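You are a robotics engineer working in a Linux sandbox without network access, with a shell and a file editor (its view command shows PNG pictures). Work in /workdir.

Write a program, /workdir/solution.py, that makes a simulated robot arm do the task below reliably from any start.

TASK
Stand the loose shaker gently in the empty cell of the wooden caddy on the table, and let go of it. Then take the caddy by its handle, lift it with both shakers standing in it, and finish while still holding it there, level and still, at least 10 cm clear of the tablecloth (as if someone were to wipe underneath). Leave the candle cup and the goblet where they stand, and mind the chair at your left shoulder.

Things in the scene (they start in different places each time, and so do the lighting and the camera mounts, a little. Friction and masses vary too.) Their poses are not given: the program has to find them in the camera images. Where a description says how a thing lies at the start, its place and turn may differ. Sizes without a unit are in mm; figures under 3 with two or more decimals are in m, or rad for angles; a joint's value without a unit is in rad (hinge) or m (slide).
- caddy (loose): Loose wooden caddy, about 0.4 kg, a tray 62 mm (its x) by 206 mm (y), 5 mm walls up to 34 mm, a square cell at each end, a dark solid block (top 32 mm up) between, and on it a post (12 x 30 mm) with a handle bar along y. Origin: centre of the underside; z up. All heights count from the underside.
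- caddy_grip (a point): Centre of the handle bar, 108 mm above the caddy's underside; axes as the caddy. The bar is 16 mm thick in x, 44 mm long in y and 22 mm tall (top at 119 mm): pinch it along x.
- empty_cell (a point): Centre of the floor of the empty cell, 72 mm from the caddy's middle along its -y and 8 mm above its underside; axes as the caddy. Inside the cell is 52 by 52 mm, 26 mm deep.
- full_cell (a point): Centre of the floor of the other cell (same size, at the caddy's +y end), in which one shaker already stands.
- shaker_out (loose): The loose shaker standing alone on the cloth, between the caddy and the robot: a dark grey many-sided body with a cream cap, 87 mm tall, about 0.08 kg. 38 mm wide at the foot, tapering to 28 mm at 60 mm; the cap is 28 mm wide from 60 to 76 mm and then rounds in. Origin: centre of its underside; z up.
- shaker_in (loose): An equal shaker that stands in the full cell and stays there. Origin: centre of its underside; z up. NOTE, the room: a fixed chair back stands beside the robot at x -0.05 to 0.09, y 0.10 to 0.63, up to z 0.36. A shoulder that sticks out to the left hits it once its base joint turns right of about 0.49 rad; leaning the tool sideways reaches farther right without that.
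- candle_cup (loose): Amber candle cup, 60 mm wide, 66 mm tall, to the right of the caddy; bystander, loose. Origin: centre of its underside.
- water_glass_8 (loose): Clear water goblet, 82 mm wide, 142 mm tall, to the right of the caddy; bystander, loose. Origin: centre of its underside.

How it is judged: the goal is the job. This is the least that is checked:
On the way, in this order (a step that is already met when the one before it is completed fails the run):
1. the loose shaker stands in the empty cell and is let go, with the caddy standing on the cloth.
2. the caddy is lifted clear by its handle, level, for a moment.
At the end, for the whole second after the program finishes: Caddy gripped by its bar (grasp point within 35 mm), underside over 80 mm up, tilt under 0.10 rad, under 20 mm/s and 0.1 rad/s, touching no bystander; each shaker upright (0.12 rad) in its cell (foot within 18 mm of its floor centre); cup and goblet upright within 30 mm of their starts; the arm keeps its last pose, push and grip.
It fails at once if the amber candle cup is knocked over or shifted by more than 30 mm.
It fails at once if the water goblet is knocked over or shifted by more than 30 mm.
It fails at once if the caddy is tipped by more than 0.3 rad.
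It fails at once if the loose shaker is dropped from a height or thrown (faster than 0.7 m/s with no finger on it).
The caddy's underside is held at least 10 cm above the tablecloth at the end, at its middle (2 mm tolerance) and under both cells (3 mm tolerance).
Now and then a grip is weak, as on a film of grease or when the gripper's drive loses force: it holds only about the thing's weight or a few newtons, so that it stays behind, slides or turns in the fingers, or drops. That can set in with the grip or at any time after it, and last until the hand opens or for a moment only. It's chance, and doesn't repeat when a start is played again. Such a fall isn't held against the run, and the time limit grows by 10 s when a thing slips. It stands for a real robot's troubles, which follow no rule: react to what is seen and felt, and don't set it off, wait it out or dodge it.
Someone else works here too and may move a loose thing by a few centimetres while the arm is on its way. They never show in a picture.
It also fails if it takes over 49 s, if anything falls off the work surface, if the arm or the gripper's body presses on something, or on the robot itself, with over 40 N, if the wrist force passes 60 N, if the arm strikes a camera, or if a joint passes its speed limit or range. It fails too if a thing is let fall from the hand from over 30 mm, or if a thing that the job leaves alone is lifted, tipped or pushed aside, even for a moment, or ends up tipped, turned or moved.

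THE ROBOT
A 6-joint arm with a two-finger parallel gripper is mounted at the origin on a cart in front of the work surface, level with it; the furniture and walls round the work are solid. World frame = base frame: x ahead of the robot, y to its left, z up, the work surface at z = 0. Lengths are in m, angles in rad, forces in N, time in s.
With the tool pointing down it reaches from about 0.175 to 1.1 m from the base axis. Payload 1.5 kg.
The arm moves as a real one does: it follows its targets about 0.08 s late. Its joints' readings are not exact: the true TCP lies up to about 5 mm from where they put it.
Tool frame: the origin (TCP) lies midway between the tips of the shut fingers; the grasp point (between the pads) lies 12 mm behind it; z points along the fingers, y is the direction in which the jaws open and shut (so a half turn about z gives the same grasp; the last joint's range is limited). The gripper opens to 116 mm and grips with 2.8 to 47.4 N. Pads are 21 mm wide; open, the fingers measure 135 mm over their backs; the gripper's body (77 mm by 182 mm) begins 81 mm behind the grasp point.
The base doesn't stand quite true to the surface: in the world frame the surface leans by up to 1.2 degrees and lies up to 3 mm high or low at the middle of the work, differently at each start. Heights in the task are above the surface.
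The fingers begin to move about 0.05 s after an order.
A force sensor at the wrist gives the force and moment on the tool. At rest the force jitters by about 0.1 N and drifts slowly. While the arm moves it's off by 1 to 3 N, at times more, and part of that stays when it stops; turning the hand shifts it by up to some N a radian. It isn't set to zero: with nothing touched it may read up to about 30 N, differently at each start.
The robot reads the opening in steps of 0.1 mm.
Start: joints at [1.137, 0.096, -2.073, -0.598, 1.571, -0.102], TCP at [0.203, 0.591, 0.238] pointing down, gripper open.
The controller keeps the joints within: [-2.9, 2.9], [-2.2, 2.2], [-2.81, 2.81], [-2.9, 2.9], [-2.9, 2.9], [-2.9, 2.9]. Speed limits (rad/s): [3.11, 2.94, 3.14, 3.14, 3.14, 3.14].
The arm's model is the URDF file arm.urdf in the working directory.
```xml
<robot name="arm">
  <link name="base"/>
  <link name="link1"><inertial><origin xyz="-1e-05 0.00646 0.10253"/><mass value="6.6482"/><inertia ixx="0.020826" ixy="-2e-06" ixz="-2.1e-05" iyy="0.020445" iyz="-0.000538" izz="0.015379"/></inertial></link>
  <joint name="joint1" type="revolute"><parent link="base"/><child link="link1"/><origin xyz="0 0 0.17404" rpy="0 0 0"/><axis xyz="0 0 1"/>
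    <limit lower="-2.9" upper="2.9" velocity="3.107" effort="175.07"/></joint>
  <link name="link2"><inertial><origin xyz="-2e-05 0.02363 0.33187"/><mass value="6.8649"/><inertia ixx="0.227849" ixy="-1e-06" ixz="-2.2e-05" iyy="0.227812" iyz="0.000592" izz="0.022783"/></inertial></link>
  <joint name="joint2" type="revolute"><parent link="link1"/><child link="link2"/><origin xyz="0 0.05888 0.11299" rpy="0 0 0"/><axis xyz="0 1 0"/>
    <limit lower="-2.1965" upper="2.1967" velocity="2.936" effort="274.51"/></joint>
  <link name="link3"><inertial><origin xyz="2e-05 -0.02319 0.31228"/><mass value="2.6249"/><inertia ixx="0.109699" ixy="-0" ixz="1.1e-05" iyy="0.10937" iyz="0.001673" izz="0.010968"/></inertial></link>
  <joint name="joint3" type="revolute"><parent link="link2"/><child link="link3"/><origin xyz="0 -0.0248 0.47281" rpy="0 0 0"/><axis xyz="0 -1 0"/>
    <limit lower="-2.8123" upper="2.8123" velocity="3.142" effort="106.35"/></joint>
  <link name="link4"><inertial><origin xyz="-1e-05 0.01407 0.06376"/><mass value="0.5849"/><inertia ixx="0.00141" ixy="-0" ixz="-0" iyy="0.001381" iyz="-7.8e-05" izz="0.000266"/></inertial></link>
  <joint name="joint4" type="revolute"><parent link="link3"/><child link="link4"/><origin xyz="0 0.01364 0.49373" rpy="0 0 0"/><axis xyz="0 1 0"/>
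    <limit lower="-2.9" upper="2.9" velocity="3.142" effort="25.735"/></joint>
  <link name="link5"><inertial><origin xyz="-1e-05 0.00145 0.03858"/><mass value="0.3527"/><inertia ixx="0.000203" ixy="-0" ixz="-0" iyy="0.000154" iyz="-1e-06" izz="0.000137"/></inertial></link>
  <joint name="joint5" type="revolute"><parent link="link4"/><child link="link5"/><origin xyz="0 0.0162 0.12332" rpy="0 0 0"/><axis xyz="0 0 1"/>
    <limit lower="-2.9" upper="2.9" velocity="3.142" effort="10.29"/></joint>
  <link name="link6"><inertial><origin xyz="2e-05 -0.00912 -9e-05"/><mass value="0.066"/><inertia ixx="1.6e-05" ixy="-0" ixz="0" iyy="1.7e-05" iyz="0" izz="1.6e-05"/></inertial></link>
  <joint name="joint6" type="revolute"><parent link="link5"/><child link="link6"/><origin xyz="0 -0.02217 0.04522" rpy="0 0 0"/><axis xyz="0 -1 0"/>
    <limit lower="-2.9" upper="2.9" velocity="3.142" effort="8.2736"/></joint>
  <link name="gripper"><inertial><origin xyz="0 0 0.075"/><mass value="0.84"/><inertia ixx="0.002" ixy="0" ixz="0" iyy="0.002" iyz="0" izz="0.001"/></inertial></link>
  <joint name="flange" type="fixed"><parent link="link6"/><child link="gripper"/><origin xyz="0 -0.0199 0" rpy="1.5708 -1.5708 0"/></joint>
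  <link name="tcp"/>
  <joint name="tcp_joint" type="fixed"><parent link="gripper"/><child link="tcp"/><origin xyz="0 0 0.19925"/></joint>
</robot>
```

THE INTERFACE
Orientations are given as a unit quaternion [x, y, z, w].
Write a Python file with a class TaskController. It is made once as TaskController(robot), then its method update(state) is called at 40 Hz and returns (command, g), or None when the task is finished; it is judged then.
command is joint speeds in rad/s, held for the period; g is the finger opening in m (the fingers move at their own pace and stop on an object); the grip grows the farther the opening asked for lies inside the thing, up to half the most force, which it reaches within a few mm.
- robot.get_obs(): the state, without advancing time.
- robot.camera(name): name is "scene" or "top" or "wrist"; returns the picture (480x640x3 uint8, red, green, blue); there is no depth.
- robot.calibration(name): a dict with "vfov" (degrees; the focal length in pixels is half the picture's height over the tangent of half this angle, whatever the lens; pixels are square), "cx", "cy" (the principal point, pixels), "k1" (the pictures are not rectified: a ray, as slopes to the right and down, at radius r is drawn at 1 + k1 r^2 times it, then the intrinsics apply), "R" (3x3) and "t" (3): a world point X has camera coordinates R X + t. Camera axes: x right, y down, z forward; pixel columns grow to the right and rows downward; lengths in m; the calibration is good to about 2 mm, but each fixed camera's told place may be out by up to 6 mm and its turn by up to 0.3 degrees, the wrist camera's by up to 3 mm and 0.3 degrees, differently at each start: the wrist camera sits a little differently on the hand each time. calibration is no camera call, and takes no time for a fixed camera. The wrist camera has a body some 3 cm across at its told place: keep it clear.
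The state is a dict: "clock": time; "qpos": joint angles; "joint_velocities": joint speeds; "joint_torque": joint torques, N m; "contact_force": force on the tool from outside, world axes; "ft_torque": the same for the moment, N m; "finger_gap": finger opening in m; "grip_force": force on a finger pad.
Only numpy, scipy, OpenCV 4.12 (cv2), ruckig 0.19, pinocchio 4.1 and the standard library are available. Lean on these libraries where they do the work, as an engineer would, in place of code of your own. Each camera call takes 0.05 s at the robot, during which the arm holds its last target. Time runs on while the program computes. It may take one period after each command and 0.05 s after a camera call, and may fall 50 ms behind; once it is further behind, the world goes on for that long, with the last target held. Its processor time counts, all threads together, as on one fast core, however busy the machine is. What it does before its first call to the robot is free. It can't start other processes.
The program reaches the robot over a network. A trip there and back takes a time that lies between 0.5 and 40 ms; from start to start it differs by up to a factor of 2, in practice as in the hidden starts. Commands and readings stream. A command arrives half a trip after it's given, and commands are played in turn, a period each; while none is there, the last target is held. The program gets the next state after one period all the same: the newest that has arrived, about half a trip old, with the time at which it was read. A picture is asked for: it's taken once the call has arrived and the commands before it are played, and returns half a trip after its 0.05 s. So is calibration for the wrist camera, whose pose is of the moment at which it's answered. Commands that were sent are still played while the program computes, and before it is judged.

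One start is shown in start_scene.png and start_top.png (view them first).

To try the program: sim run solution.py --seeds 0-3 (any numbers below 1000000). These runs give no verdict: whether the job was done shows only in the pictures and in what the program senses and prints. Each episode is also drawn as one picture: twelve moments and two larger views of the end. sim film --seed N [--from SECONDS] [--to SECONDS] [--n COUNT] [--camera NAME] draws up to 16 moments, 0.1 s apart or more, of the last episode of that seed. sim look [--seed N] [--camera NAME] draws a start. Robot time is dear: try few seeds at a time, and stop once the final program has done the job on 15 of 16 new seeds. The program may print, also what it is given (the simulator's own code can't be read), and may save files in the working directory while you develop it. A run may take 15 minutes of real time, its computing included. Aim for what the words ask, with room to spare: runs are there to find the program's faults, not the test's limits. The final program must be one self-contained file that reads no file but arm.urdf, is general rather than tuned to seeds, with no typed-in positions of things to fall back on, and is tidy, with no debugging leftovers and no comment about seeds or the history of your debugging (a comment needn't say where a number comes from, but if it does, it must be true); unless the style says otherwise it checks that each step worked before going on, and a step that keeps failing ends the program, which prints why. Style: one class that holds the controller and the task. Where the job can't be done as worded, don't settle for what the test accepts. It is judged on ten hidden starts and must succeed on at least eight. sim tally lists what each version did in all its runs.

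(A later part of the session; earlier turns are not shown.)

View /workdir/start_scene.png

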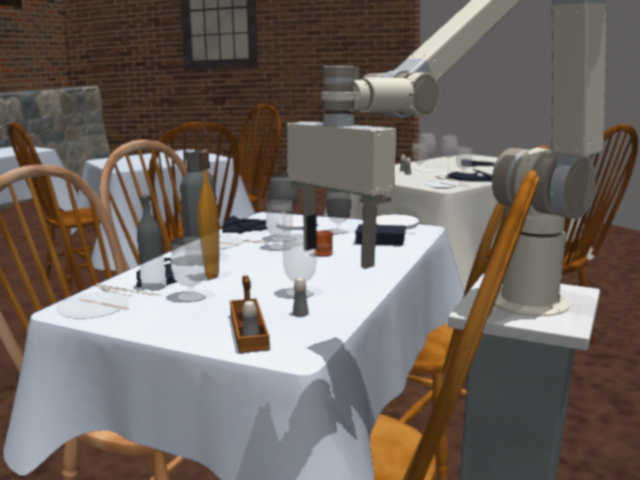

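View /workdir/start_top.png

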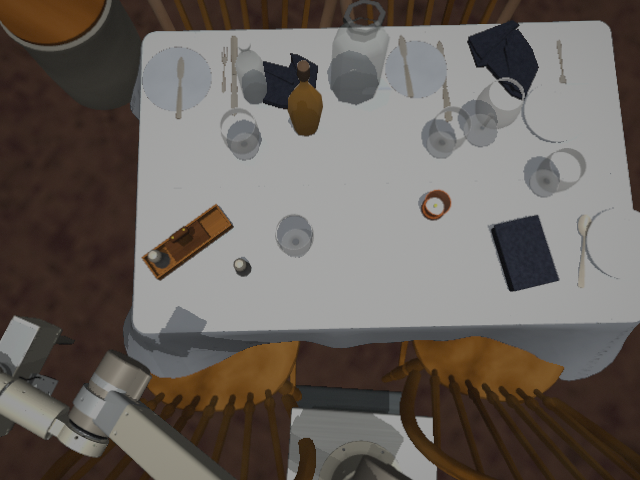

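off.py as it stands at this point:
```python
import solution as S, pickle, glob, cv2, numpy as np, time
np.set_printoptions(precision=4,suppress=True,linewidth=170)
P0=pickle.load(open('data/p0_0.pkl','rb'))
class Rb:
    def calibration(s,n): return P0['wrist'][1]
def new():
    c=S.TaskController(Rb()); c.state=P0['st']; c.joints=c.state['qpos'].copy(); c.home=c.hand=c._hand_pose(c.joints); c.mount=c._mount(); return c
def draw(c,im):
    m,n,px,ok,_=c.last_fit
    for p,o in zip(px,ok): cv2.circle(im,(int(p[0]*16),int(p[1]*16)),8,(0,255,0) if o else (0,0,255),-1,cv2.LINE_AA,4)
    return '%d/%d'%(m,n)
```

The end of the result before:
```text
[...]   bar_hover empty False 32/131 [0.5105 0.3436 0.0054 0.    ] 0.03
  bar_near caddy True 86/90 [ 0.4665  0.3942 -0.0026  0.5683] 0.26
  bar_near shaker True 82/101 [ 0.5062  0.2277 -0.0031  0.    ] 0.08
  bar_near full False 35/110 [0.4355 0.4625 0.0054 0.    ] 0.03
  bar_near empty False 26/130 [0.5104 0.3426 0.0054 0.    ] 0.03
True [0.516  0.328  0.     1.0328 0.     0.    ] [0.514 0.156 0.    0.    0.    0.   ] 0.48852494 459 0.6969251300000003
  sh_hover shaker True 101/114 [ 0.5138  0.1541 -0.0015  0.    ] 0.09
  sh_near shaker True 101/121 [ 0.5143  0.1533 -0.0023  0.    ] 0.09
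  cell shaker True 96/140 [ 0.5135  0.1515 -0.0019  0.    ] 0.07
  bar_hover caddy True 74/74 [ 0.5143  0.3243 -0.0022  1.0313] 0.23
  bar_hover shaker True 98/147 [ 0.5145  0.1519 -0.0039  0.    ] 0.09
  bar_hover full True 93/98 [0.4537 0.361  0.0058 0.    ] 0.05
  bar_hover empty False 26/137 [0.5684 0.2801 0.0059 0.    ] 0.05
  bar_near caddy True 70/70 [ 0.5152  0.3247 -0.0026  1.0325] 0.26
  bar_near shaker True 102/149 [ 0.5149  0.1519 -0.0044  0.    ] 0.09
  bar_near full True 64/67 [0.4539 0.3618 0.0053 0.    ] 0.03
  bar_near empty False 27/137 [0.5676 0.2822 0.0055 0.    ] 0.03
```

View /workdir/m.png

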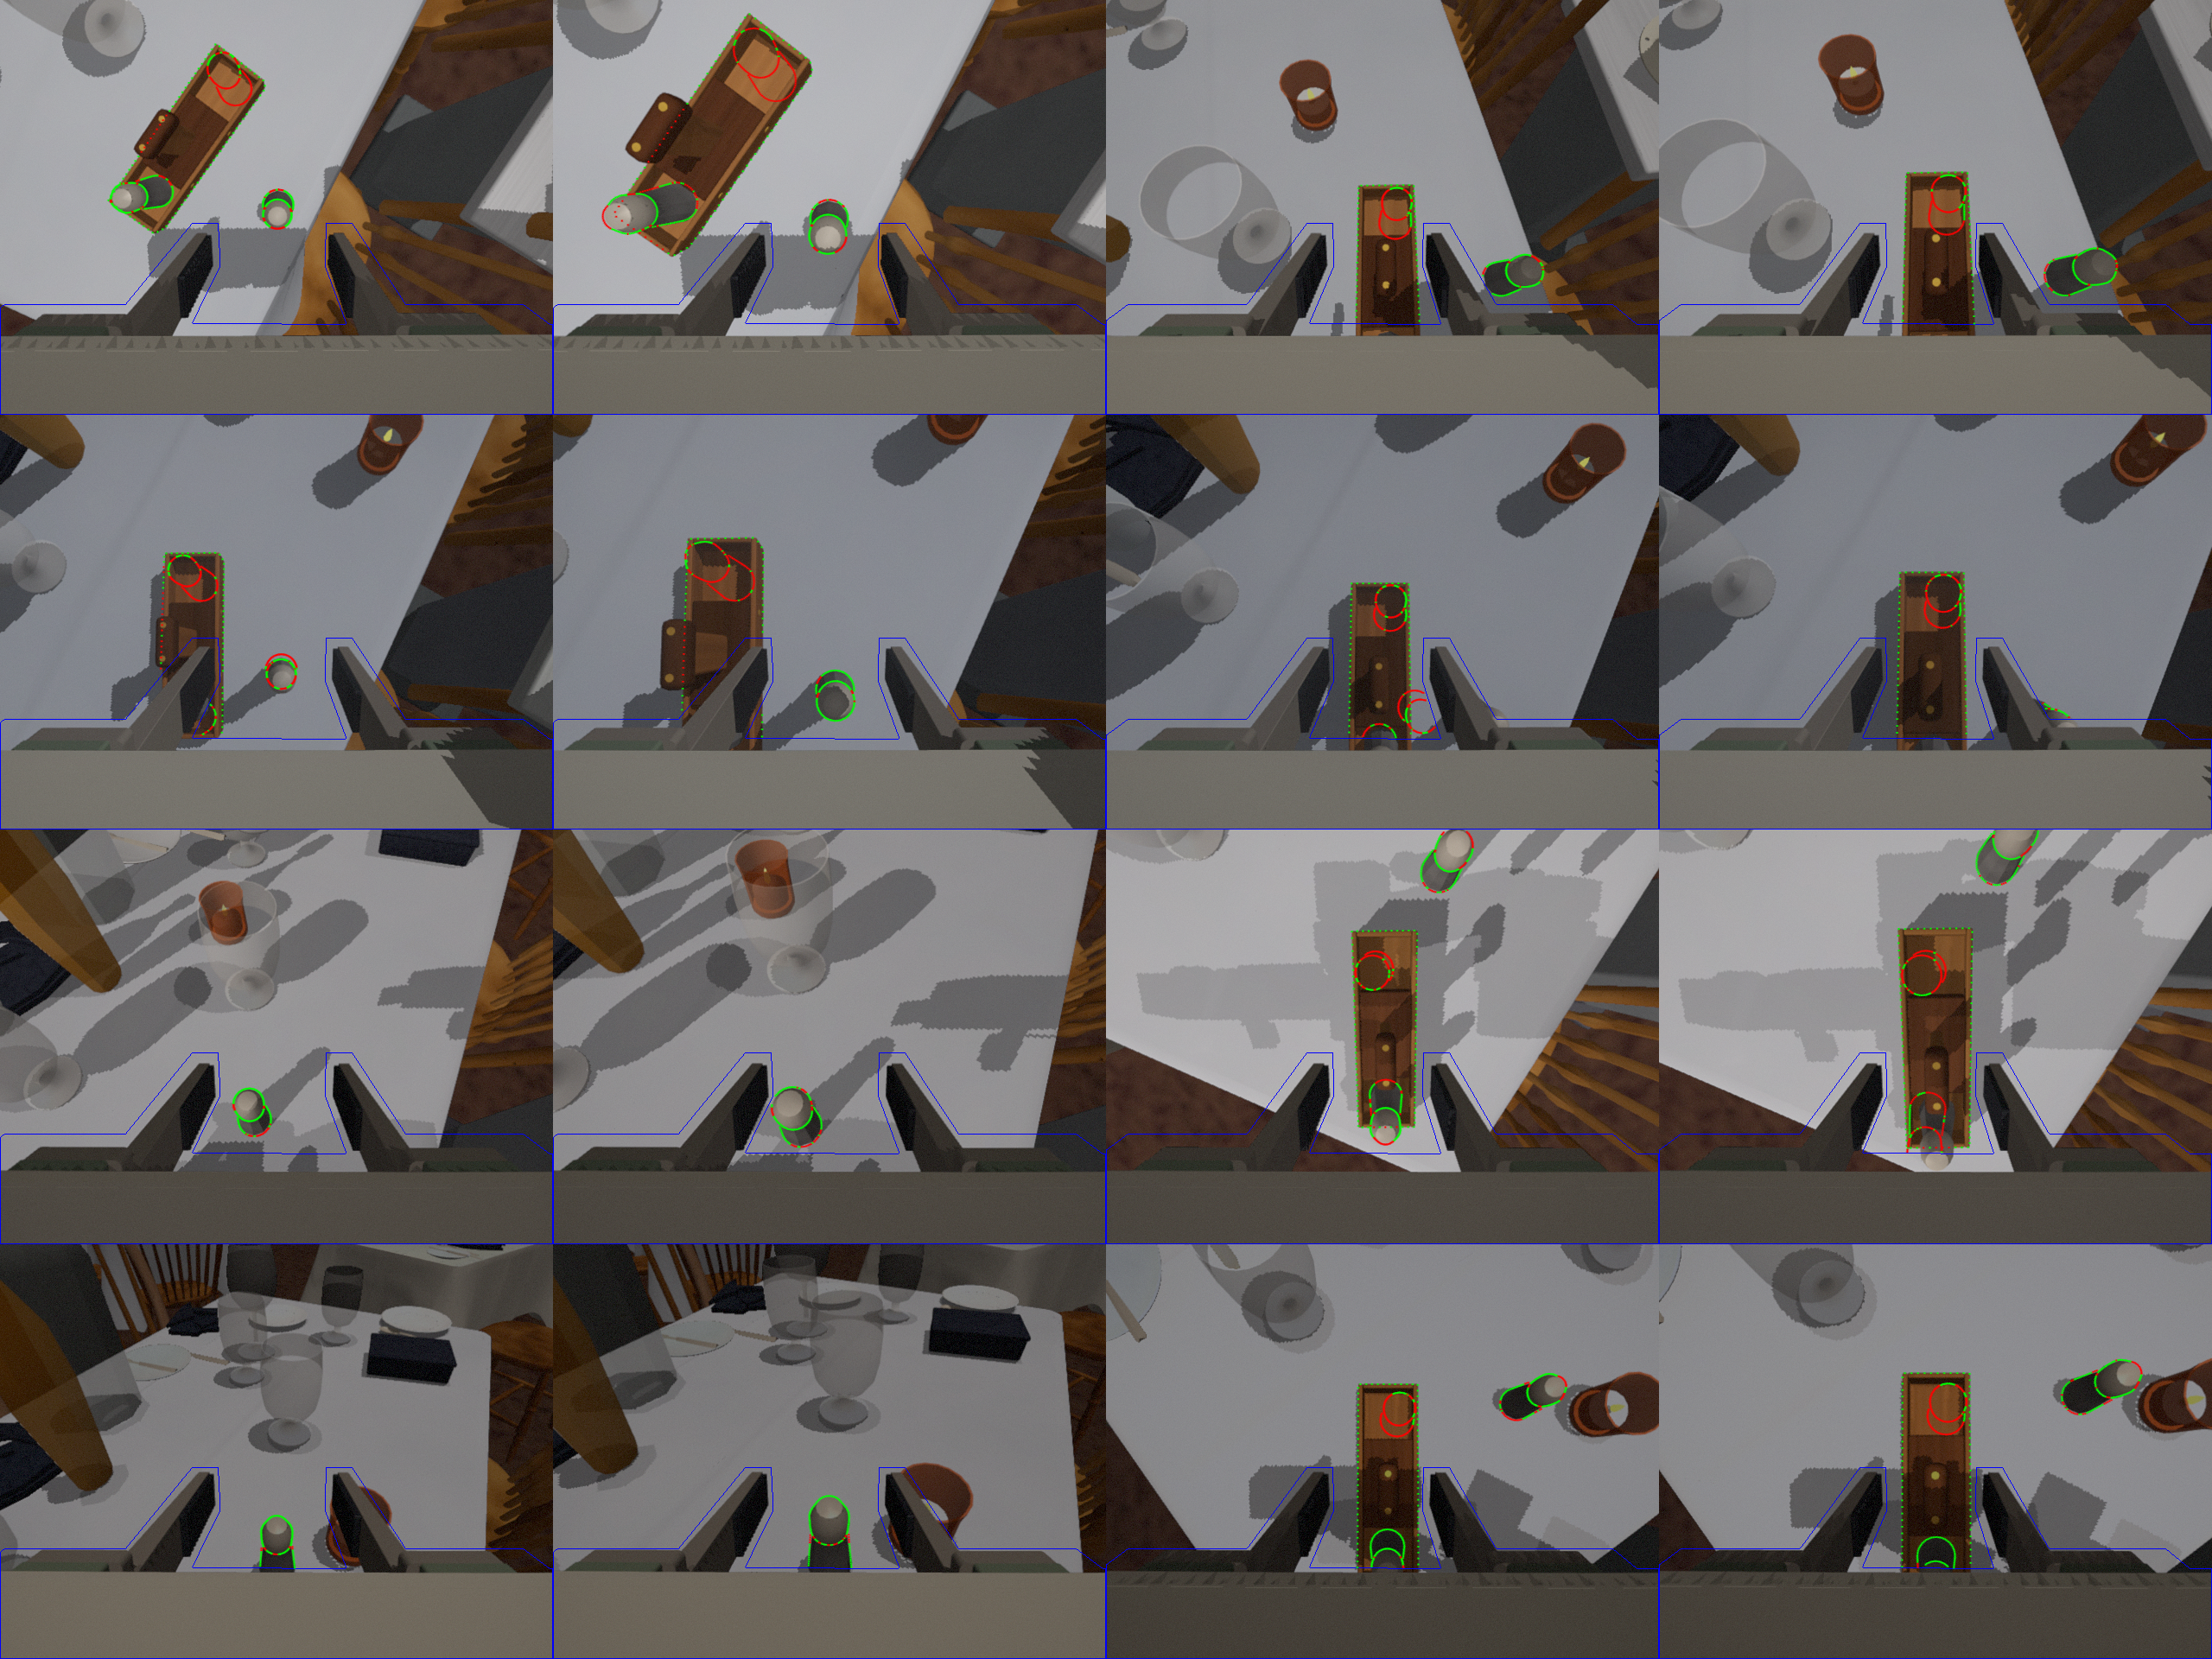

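```bash
cd /workdir; cat > t4.py <<'E'
from off import *
import sys
tiles=[]
for f in sorted(glob.glob('data/p1_*')):
    d=pickle.load(open(f,'rb')); c=new(); c._map_table(c._view(*d['top']))
    V={}
    for tag,im,cal,st,h in d['pics'][1:]:
        v=c._view(im,cal); c.hand=h; v.hidden=c._hand_mask(st['finger_gap']); V[tag]=(v,im)
    c._find_caddy(V['bar_hover'][0]); c._find_shaker(V['sh_near'][0])
    for tag in ('sh_hover','sh_near','cell','bar_near'):
        v,im=V[tag]; c.last_fit=None; sh=c.shaker; ok=c._find_shaker(v); 
        if c.last_fit is None or c.last_fit[1]<60: c.shaker=sh; continue
        m,n,px,good,pose=c.last_fit; o=np.clip(px.mean(0).astype(int)-50,0,[540,380]); s=5
        print(tag,ok,m,n,pose[:3],c.caddy[2])
        t=cv2.resize(np.clip(im[o[1]:o[1]+100,o[0]:o[0]+100,::-1]*1.4,0,255).astype(np.uint8),None,fx=s,fy=s,interpolation=cv2.INTER_CUBIC)
        for p,g in zip(px,good): cv2.circle(t,tuple(((p+.5-o)*s).astype(int)),1,(0,255,0) if g else (0,0,255),-1)
        for p in c._project(v,S.locate(pose,S.rings((.009,.0845),sides=20))): cv2.circle(t,tuple(((p+.5-o)*s).astype(int)),1,(255,0,0),-1)
        tiles.append(t)
while len(tiles)%4: tiles.append(0*t)
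cv2.imwrite('m.png',np.vstack([np.hstack(tiles[k:k+4]) for k in range(0,len(tiles),4)]))
E
python3 t4.py
```

View /workdir/m.png

```text
sh_hover True 99 138 [ 0.3526  0.2686 -0.0053] -0.004336348108009381
sh_near True 101 139 [ 0.3526  0.2687 -0.0061] -0.004336348108009381
bar_near True 112 147 [ 0.3521  0.2646 -0.0063] -0.004336348108009381
sh_hover True 120 134 [ 0.4101  0.2764 -0.0042] -0.003941980817836877
sh_near True 122 135 [ 0.4101  0.2757 -0.0051] -0.003941980817836877
sh_hover True 120 142 [ 0.5048  0.229  -0.0042] -0.002598313695313937
sh_near True 109 136 [ 0.5051  0.2287 -0.0045] -0.002598313695313937
cell True 96 124 [ 0.5052  0.2276 -0.0041] -0.002598313695313937
bar_near True 81 101 [ 0.5062  0.2277 -0.0031] -0.002598313695313937
sh_hover True 103 114 [ 0.5145  0.153  -0.0033] -0.002155602554743711
sh_near True 107 122 [ 0.5149  0.1525 -0.0038] -0.002155602554743711
cell True 110 140 [ 0.5136  0.1498 -0.0038] -0.002155602554743711
bar_near True 99 149 [ 0.515   0.1521 -0.0041] -0.002155602554743711
```

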